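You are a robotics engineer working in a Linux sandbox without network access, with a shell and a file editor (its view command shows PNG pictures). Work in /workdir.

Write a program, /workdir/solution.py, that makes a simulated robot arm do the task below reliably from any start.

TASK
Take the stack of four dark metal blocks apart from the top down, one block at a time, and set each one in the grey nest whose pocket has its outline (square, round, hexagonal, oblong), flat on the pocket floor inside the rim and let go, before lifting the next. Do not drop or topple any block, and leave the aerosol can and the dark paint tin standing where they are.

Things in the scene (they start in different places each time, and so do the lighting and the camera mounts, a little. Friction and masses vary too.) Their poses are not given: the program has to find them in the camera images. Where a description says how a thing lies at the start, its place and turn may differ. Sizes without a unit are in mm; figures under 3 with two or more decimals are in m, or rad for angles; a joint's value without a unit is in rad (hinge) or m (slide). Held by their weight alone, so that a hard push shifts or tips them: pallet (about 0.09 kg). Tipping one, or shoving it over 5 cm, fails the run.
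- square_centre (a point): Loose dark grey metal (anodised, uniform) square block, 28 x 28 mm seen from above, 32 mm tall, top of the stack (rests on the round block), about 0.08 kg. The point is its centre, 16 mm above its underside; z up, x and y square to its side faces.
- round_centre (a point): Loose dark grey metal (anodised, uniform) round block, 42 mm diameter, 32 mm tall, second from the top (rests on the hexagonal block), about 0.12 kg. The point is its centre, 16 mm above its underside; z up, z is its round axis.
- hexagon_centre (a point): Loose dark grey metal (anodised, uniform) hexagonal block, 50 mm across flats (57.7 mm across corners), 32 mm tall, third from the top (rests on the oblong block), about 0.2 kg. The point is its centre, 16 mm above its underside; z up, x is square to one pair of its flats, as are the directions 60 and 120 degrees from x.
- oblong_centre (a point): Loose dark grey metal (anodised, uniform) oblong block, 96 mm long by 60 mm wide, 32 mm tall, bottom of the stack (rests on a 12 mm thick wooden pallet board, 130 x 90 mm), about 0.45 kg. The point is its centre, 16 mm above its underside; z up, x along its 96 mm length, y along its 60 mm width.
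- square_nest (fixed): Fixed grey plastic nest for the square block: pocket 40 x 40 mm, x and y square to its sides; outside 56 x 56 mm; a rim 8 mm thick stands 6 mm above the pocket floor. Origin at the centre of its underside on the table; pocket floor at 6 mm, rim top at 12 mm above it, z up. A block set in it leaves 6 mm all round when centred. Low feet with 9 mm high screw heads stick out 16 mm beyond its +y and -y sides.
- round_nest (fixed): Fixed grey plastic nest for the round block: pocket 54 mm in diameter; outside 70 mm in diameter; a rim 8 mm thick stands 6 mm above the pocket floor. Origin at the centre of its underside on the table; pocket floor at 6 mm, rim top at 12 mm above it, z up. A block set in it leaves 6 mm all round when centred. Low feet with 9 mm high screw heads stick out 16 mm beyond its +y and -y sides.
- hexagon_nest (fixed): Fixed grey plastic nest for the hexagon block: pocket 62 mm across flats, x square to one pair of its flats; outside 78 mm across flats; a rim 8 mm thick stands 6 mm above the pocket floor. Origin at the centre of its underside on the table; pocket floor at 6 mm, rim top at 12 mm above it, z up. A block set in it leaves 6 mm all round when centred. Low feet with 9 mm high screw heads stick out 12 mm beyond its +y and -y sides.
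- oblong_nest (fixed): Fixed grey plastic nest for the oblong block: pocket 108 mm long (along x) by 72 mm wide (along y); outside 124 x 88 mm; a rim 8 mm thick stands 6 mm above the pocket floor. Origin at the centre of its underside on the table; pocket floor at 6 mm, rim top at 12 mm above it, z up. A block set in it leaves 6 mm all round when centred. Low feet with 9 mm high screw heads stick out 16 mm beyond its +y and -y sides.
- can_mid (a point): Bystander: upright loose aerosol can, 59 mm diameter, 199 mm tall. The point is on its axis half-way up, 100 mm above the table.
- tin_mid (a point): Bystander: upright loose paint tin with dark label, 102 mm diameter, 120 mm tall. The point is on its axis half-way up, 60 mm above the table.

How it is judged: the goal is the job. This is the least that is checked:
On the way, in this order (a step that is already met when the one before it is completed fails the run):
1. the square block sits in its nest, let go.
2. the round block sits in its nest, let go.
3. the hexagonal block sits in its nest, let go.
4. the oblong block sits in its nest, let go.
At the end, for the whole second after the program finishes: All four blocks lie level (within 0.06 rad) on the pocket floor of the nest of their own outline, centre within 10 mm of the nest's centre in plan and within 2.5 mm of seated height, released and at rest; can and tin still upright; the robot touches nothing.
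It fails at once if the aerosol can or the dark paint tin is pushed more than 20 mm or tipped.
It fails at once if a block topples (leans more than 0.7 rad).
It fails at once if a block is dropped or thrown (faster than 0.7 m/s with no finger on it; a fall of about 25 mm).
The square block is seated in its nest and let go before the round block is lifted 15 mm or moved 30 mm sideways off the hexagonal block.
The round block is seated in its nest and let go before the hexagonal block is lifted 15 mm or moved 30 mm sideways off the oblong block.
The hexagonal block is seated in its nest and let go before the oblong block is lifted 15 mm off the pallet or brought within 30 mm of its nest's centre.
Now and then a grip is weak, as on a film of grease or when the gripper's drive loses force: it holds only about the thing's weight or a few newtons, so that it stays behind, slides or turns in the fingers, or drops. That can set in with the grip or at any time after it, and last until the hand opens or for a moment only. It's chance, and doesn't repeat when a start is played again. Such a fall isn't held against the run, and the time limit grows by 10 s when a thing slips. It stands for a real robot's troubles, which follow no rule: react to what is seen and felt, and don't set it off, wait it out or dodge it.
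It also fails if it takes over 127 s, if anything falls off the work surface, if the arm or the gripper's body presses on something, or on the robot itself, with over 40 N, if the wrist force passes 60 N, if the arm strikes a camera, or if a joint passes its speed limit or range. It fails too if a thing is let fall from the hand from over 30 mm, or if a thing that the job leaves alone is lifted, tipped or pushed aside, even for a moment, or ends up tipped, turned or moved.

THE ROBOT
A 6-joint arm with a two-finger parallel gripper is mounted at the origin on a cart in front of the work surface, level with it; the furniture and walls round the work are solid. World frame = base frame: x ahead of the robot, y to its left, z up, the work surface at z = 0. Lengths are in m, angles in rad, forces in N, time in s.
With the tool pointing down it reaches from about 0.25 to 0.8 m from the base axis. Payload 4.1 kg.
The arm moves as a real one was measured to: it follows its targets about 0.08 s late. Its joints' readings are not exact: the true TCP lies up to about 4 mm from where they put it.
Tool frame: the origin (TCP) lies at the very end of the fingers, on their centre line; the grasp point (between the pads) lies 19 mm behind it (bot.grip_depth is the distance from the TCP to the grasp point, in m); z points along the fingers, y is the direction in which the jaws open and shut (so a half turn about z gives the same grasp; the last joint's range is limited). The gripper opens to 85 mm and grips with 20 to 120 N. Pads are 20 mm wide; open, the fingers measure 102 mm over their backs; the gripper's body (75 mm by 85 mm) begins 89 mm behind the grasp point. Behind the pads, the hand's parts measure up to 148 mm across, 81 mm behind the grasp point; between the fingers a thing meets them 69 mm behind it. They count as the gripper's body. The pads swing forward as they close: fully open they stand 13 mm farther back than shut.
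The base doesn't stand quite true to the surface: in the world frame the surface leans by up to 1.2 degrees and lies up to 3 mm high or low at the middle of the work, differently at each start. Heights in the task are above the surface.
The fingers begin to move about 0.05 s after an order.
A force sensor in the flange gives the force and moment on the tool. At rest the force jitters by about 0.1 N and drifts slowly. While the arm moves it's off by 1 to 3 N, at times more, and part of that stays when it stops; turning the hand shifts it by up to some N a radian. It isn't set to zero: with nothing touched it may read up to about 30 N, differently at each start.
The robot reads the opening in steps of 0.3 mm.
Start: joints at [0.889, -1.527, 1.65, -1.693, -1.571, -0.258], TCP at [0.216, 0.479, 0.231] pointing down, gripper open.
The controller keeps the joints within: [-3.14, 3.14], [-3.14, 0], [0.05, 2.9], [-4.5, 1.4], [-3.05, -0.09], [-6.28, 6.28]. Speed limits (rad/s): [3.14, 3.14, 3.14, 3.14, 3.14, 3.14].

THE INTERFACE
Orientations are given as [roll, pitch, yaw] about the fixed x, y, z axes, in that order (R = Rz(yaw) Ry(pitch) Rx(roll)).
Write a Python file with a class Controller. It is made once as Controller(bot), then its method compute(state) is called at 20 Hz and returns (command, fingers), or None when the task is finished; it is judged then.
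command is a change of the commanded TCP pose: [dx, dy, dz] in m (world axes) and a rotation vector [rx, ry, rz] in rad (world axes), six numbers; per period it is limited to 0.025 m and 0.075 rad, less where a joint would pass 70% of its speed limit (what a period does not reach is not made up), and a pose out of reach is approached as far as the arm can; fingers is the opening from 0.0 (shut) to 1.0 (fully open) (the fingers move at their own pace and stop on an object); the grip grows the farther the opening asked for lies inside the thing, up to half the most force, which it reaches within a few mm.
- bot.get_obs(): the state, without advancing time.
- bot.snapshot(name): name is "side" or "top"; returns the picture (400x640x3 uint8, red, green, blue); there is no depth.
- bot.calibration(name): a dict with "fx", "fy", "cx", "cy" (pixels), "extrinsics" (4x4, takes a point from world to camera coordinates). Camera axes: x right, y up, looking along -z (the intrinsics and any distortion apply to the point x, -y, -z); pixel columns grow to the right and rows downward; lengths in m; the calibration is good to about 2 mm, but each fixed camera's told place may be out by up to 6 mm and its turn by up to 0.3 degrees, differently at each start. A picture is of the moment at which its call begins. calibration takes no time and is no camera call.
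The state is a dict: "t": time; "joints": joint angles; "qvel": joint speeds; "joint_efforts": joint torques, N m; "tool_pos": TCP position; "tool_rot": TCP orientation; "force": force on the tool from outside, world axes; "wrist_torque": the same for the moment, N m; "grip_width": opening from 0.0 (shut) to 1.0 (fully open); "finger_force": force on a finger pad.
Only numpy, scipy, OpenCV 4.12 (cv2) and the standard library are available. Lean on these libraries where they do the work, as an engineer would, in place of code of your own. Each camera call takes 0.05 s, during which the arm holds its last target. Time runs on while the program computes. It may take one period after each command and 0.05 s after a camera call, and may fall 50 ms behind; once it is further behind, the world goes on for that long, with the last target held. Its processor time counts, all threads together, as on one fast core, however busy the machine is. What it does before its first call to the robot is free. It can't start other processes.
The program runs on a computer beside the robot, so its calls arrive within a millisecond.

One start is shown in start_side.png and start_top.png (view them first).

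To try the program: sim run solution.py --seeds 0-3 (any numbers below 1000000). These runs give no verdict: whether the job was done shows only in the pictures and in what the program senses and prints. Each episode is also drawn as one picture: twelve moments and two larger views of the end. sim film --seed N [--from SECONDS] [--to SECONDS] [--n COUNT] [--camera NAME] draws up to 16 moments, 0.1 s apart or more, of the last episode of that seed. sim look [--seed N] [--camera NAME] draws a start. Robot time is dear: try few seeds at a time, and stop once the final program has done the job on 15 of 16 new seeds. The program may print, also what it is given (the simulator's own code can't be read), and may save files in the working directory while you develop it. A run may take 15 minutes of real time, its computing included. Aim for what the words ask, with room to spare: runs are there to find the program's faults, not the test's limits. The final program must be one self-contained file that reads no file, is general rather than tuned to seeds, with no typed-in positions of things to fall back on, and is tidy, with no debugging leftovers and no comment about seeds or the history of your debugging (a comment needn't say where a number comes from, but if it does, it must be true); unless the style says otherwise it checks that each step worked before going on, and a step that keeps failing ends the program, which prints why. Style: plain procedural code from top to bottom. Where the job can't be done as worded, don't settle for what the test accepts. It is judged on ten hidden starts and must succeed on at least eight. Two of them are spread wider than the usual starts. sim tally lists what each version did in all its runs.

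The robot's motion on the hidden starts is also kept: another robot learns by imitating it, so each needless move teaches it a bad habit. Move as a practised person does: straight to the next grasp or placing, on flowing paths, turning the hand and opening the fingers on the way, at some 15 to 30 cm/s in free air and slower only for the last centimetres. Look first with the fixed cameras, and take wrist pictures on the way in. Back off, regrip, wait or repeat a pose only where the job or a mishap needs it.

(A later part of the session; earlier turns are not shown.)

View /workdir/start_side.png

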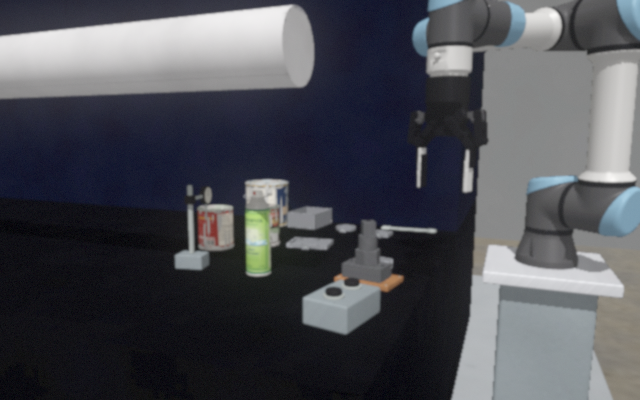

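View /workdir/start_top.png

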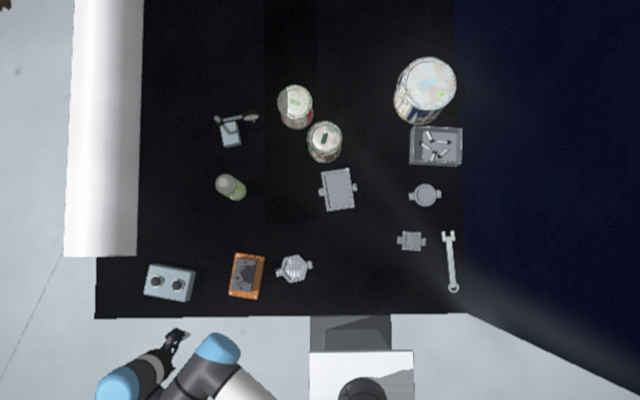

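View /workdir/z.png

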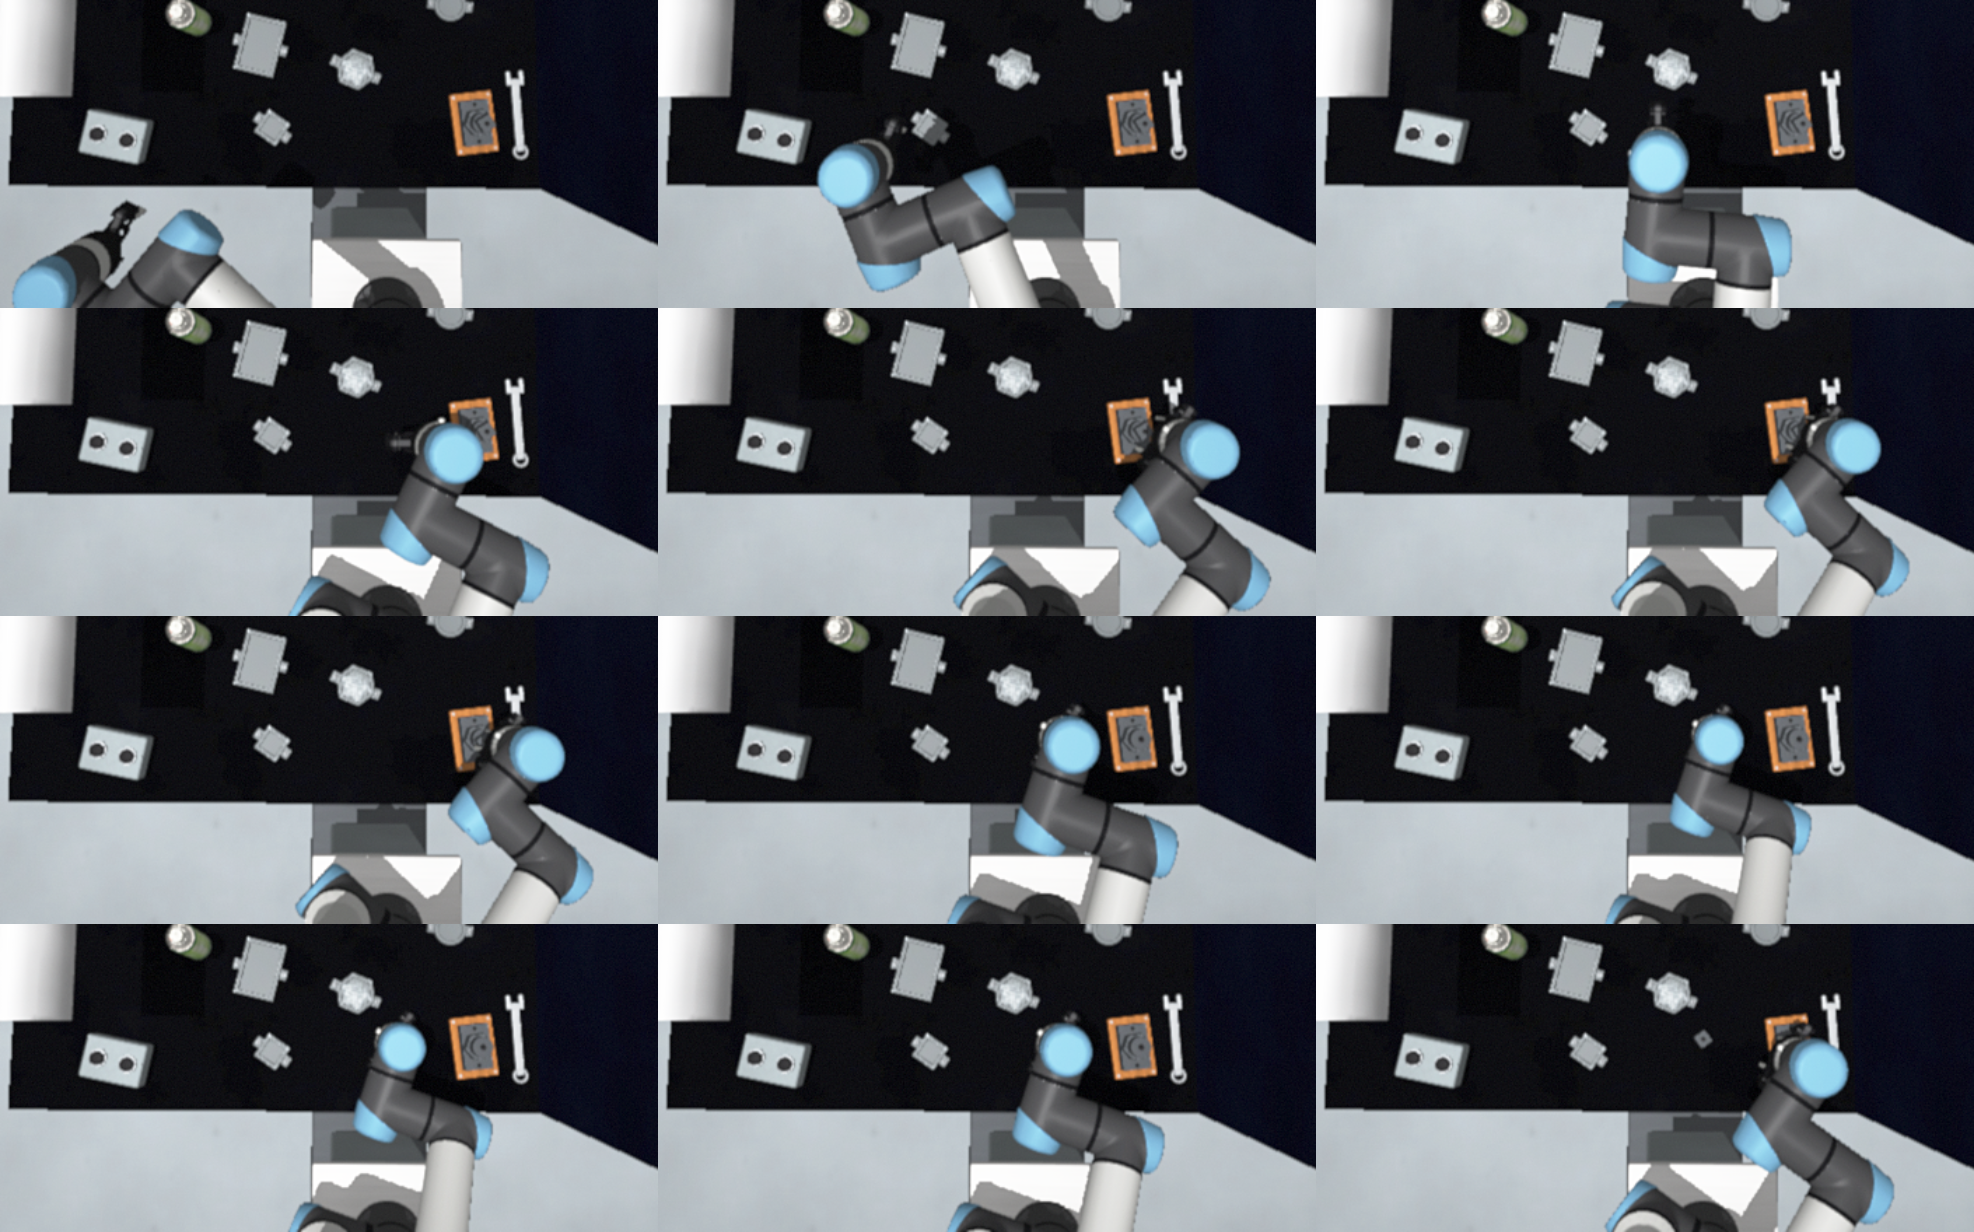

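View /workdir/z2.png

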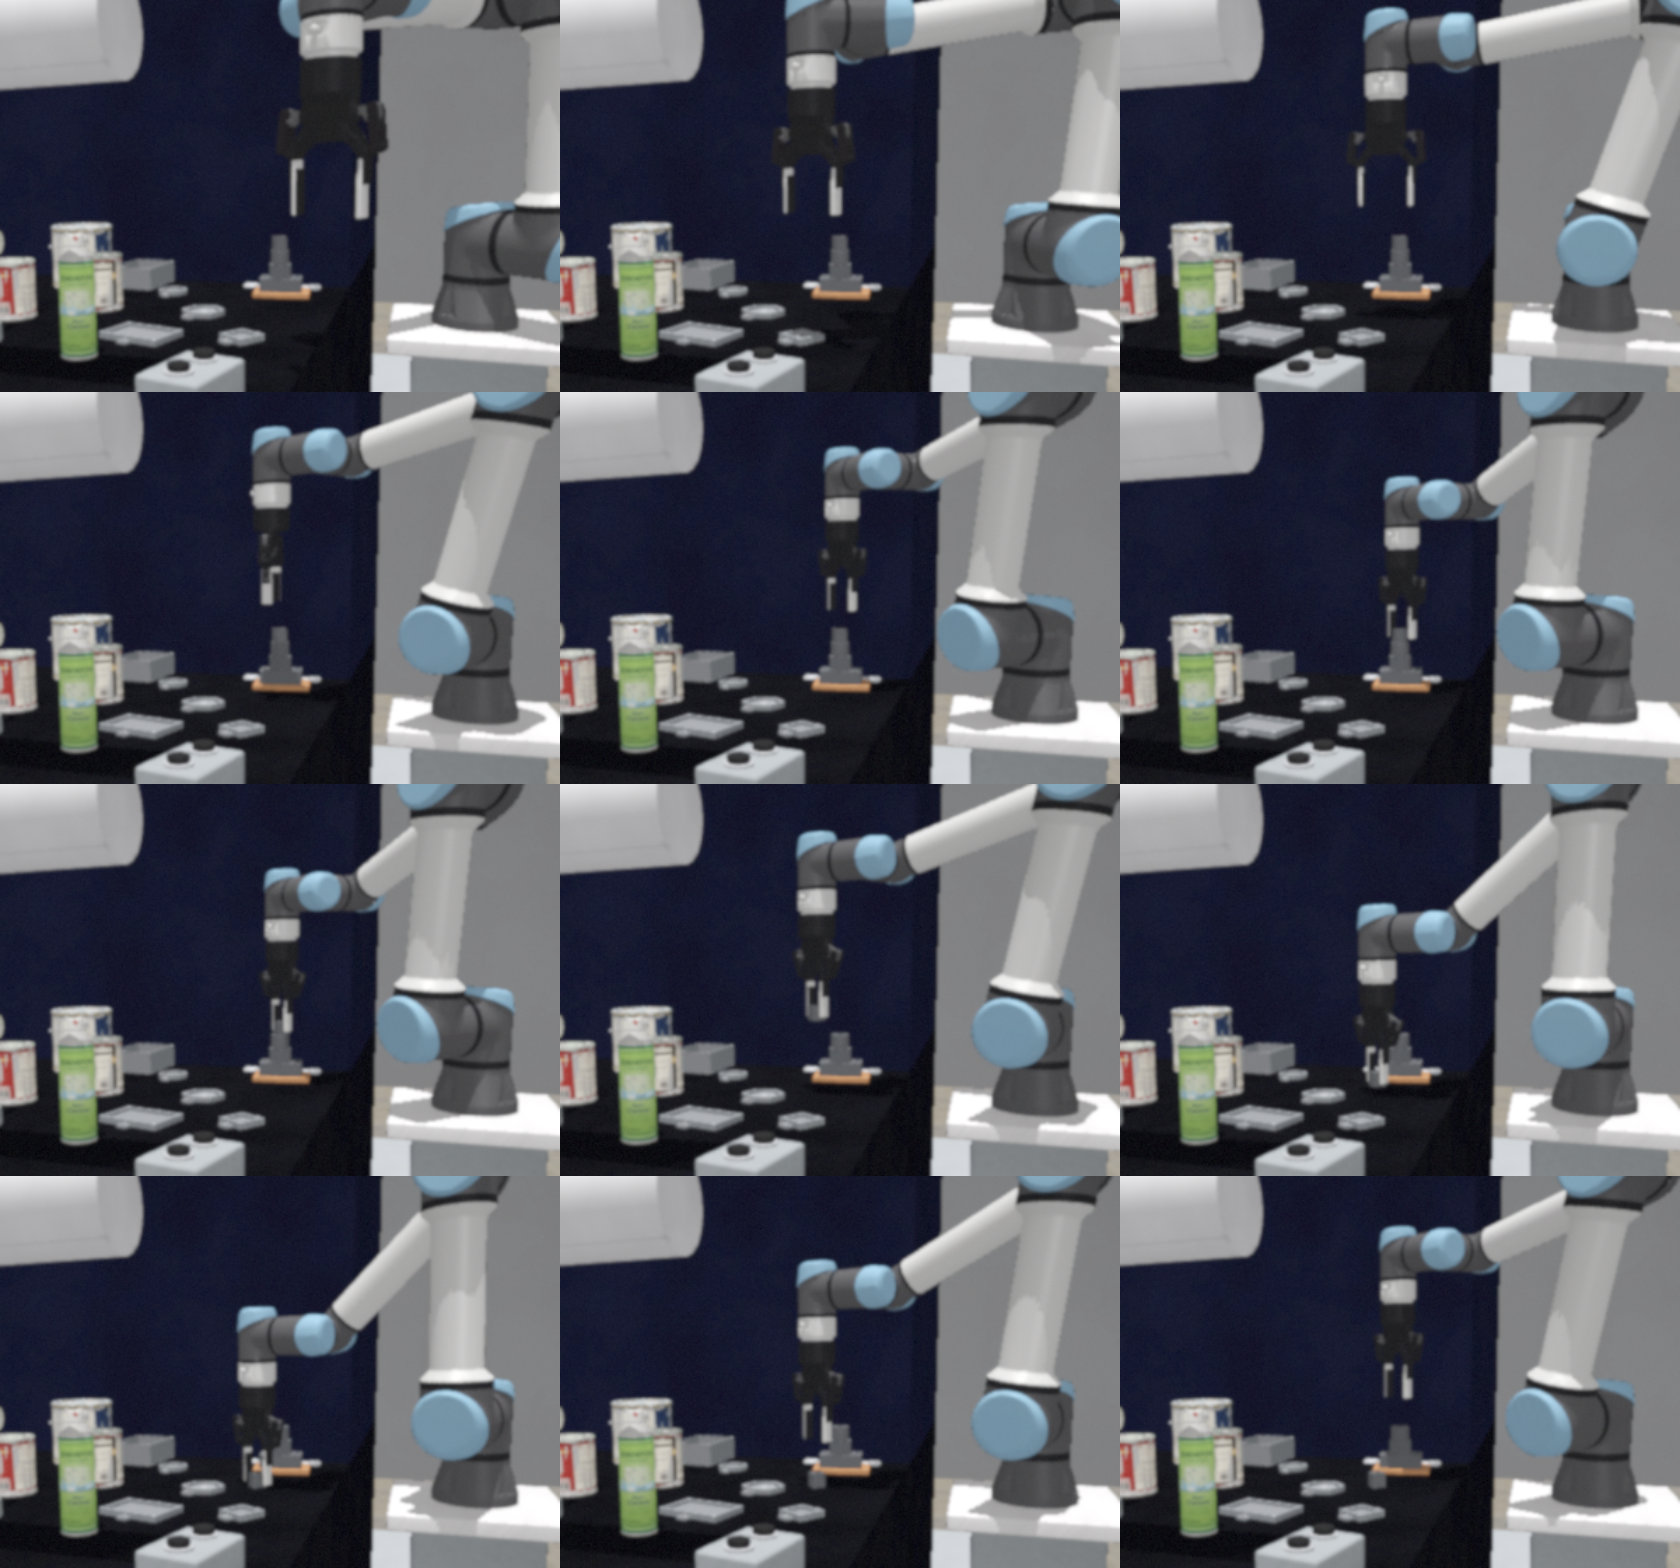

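```bash
cd /workdir; cat > v3.py <<'E'
import pickle,cv2,numpy as np,glob
np.set_printoptions(precision=4,suppress=True,linewidth=200)
d=pickle.load(open('data/ex.pkl','rb'))
def proj(c,p):
    q=c['extrinsics']@np.r_[p,1]; return c['cx']+c['fx']*q[0]/-q[2],c['cy']+c['fy']*q[1]/q[2]
def back(c,u,v,z):
    E=np.linalg.inv(c['extrinsics']);d=E[:3,:3]@[(u-c['cx'])/c['fx'],-(v-c['cy'])/c['fy'],-1];return E[:3,3]+d*(z-E[2,3])/d[2]
def fk(q):
    T=np.diag([-1,-1,1,1.]);o=[]
    for t,dd,a,al in zip(q,[.1625,0,0,.1333,.0997,.0996],[0,-.425,-.3922,0,0,0],[np.pi/2,0,0,np.pi/2,-np.pi/2,0]):
        c,s,ca,sa=np.cos(t),np.sin(t),np.cos(al),np.sin(al)
        T=T@np.array([[c,-s*ca,s*sa,a*c],[s,c*ca,-c*sa,a*s],[0,sa,ca,dd],[0,0,0,1]]);o.append(T[:3,3])
    return np.array(o)
I=[]
for s,t,sd in d['pics']:
    print(s['tool_pos'],fk(s['joints'])[-1]-s['tool_pos'],s['joints'],s['tool_rot'][2])
    u,v=proj(d['cal']['top'],s['tool_pos']+[0,0,.36])
    I.append(cv2.resize(cv2.getRectSubPix(t,(64,64),(u,v)),None,fx=6,fy=6,interpolation=cv2.INTER_CUBIC))
print(fk(d['pics'][5][0]['joints']))
I=[I[i] for i in (0,1,2,3,5,9)]
for k,p in ((13,[.42,0,.03]),(9,[.404,-.187,.03])):
    I.append(cv2.resize(cv2.getRectSubPix(d['pics'][k][1],(64,64),proj(d['cal']['top'],p)),None,fx=6,fy=6,interpolation=cv2.INTER_CUBIC))
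s,t,sd=d['pics'][2];u,v=proj(d['cal']['side'],s['tool_pos']+[0,0,.18])
S=cv2.resize(cv2.getRectSubPix(sd,(96,192),(u,v)),None,fx=4,fy=4,interpolation=cv2.INTER_CUBIC);S=(255*(S/255)**.6).astype('uint8')
for h in np.arange(0,.4,.05): 
    y=int((proj(d['cal']['side'],s['tool_pos']+[0,0,h])[1]-v+96)*4);cv2.line(S,(0,y),(60,y),(255,0,0))
cv2.imwrite('z.png',np.hstack([np.vstack([np.hstack(I[:4]),np.hstack(I[4:])]),S])[...,::-1])
for f in sorted(glob.glob('data/s*.pkl'))[:8]:
    e=pickle.load(open(f,'rb'));t=np.mean(e['im']['top'],0);b=cv2.GaussianBlur(t[...,2]-t[...,0],(0,0),1.5,sigmaY=5)
    print([back(e['cal']['top'],440.5+np.diff(b[v,440:560]).argmax(),v,0)[:2] for v in (20,200,280)])
E
python3 v3.py
```

View /workdir/z.png

```text
[0.2159 0.4785 0.2311] [ 0.0005 -0.0005  0.2084] [ 0.8889 -1.5271  1.6497 -1.6932 -1.5708 -0.2582] 1.1470440028986746
[0.36 0.3  0.22] [ 0.0002 -0.0007  0.2084] [ 0.4048 -1.6618  1.8096 -1.7184 -1.5709 -0.7422] 1.1469960068249612
[0.38 0.1  0.22] [-0.0002 -0.0007  0.2084] [-0.0906 -1.8578  1.9654 -1.6783 -1.5709 -1.6605] 1.5698400035970548
[ 0.4  -0.05  0.2 ] [-0.0004 -0.0006  0.2084] [-0.4632 -1.8233  1.9924 -1.7398 -1.5708 -0.4632] 3.8473433328078954e-09
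[ 0.404  -0.1869  0.18  ] [-0.0005 -0.0004  0.2084] [-0.739  -1.702   1.949  -1.8177 -1.5709 -1.689 ] 0.950004013897146
[ 0.404  -0.1869  0.116 ] [-0.0005 -0.0004  0.2083] [-0.7391 -1.647   2.0737 -1.9975 -1.5709 -1.689 ] 0.9499320048234756
[ 0.4043 -0.1873  0.1166] [-0.0008 -0.0002  0.2083] [-0.7391 -1.6476  2.073  -1.998  -1.5709 -1.689 ] 0.9499675437768582
[ 0.404  -0.1869  0.17  ] [-0.0005 -0.0005  0.2084] [-0.7391 -1.6954  1.9698 -1.845  -1.5709 -1.6891] 0.949980011428349
[0.42 0.   0.17] [-0.0003 -0.0006  0.2084] [-0.3246 -1.7613  2.024  -1.8333 -1.5708 -1.2747] 0.9500640105190379
[0.42 0.   0.03] [-0.0003 -0.0006  0.2083] [-0.3246 -1.5809  2.2707 -2.2604 -1.5709 -1.2747] 0.9500400171881371
[ 0.421  -0.0003  0.0101] [-0.001  -0.0004  0.2083] [-0.3246 -1.5392  2.2971 -2.3319 -1.571  -1.2747] 0.950100712669127
[0.42  0.    0.009] [-0.0003 -0.0006  0.2083] [-0.3247 -1.5376  2.2982 -2.3313 -1.5709 -1.2747] 0.9500160075221968
[ 0.4201 -0.      0.1001] [-0.0004 -0.0006  0.2083] [-0.3246 -1.6936  2.1599 -2.0372 -1.5709 -1.2747] 0.9500039950147123
[ 0.4  -0.12  0.18] [-0.0005 -0.0005  0.2084] [-0.618  -1.7741  2.0077 -1.8044 -1.5709 -1.568 ] 0.9499680032096778
[[ 0.      0.      0.1625]
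 [-0.0239  0.0218  0.5863]
 [ 0.24   -0.2187  0.4239]
 [ 0.3298 -0.1202  0.4239]
 [ 0.4034 -0.1874  0.4239]
 [ 0.4034 -0.1874  0.3243]]
[array([ 1.1941, -0.3313]), array([ 0.6112, -0.3311]), array([ 0.3657, -0.2421])]
[array([ 1.1372, -0.3181]), array([ 0.5667, -0.32  ]), array([ 0.3209, -0.3235])]
[array([ 1.1705, -0.3282]), array([ 0.5803, -0.3262]), array([ 0.3322, -0.327 ])]
[array([ 1.1717, -0.3378]), array([ 0.5828, -0.3352]), array([ 0.3356, -0.3338])]
[array([ 1.1816, -0.3276]), array([ 0.6007, -0.3288]), array([ 0.3569, -0.2775])]
[array([ 1.1833, -0.3281]), array([ 0.5907, -0.3273]), array([ 0.3427, -0.3239])]
[array([ 1.185 , -0.3286]), array([ 0.5982, -0.3356]), array([ 0.3485, -0.3358])]
[array([ 1.1584, -0.3293]), array([ 0.5791, -0.3278]), array([ 0.3342, -0.3268])]
```

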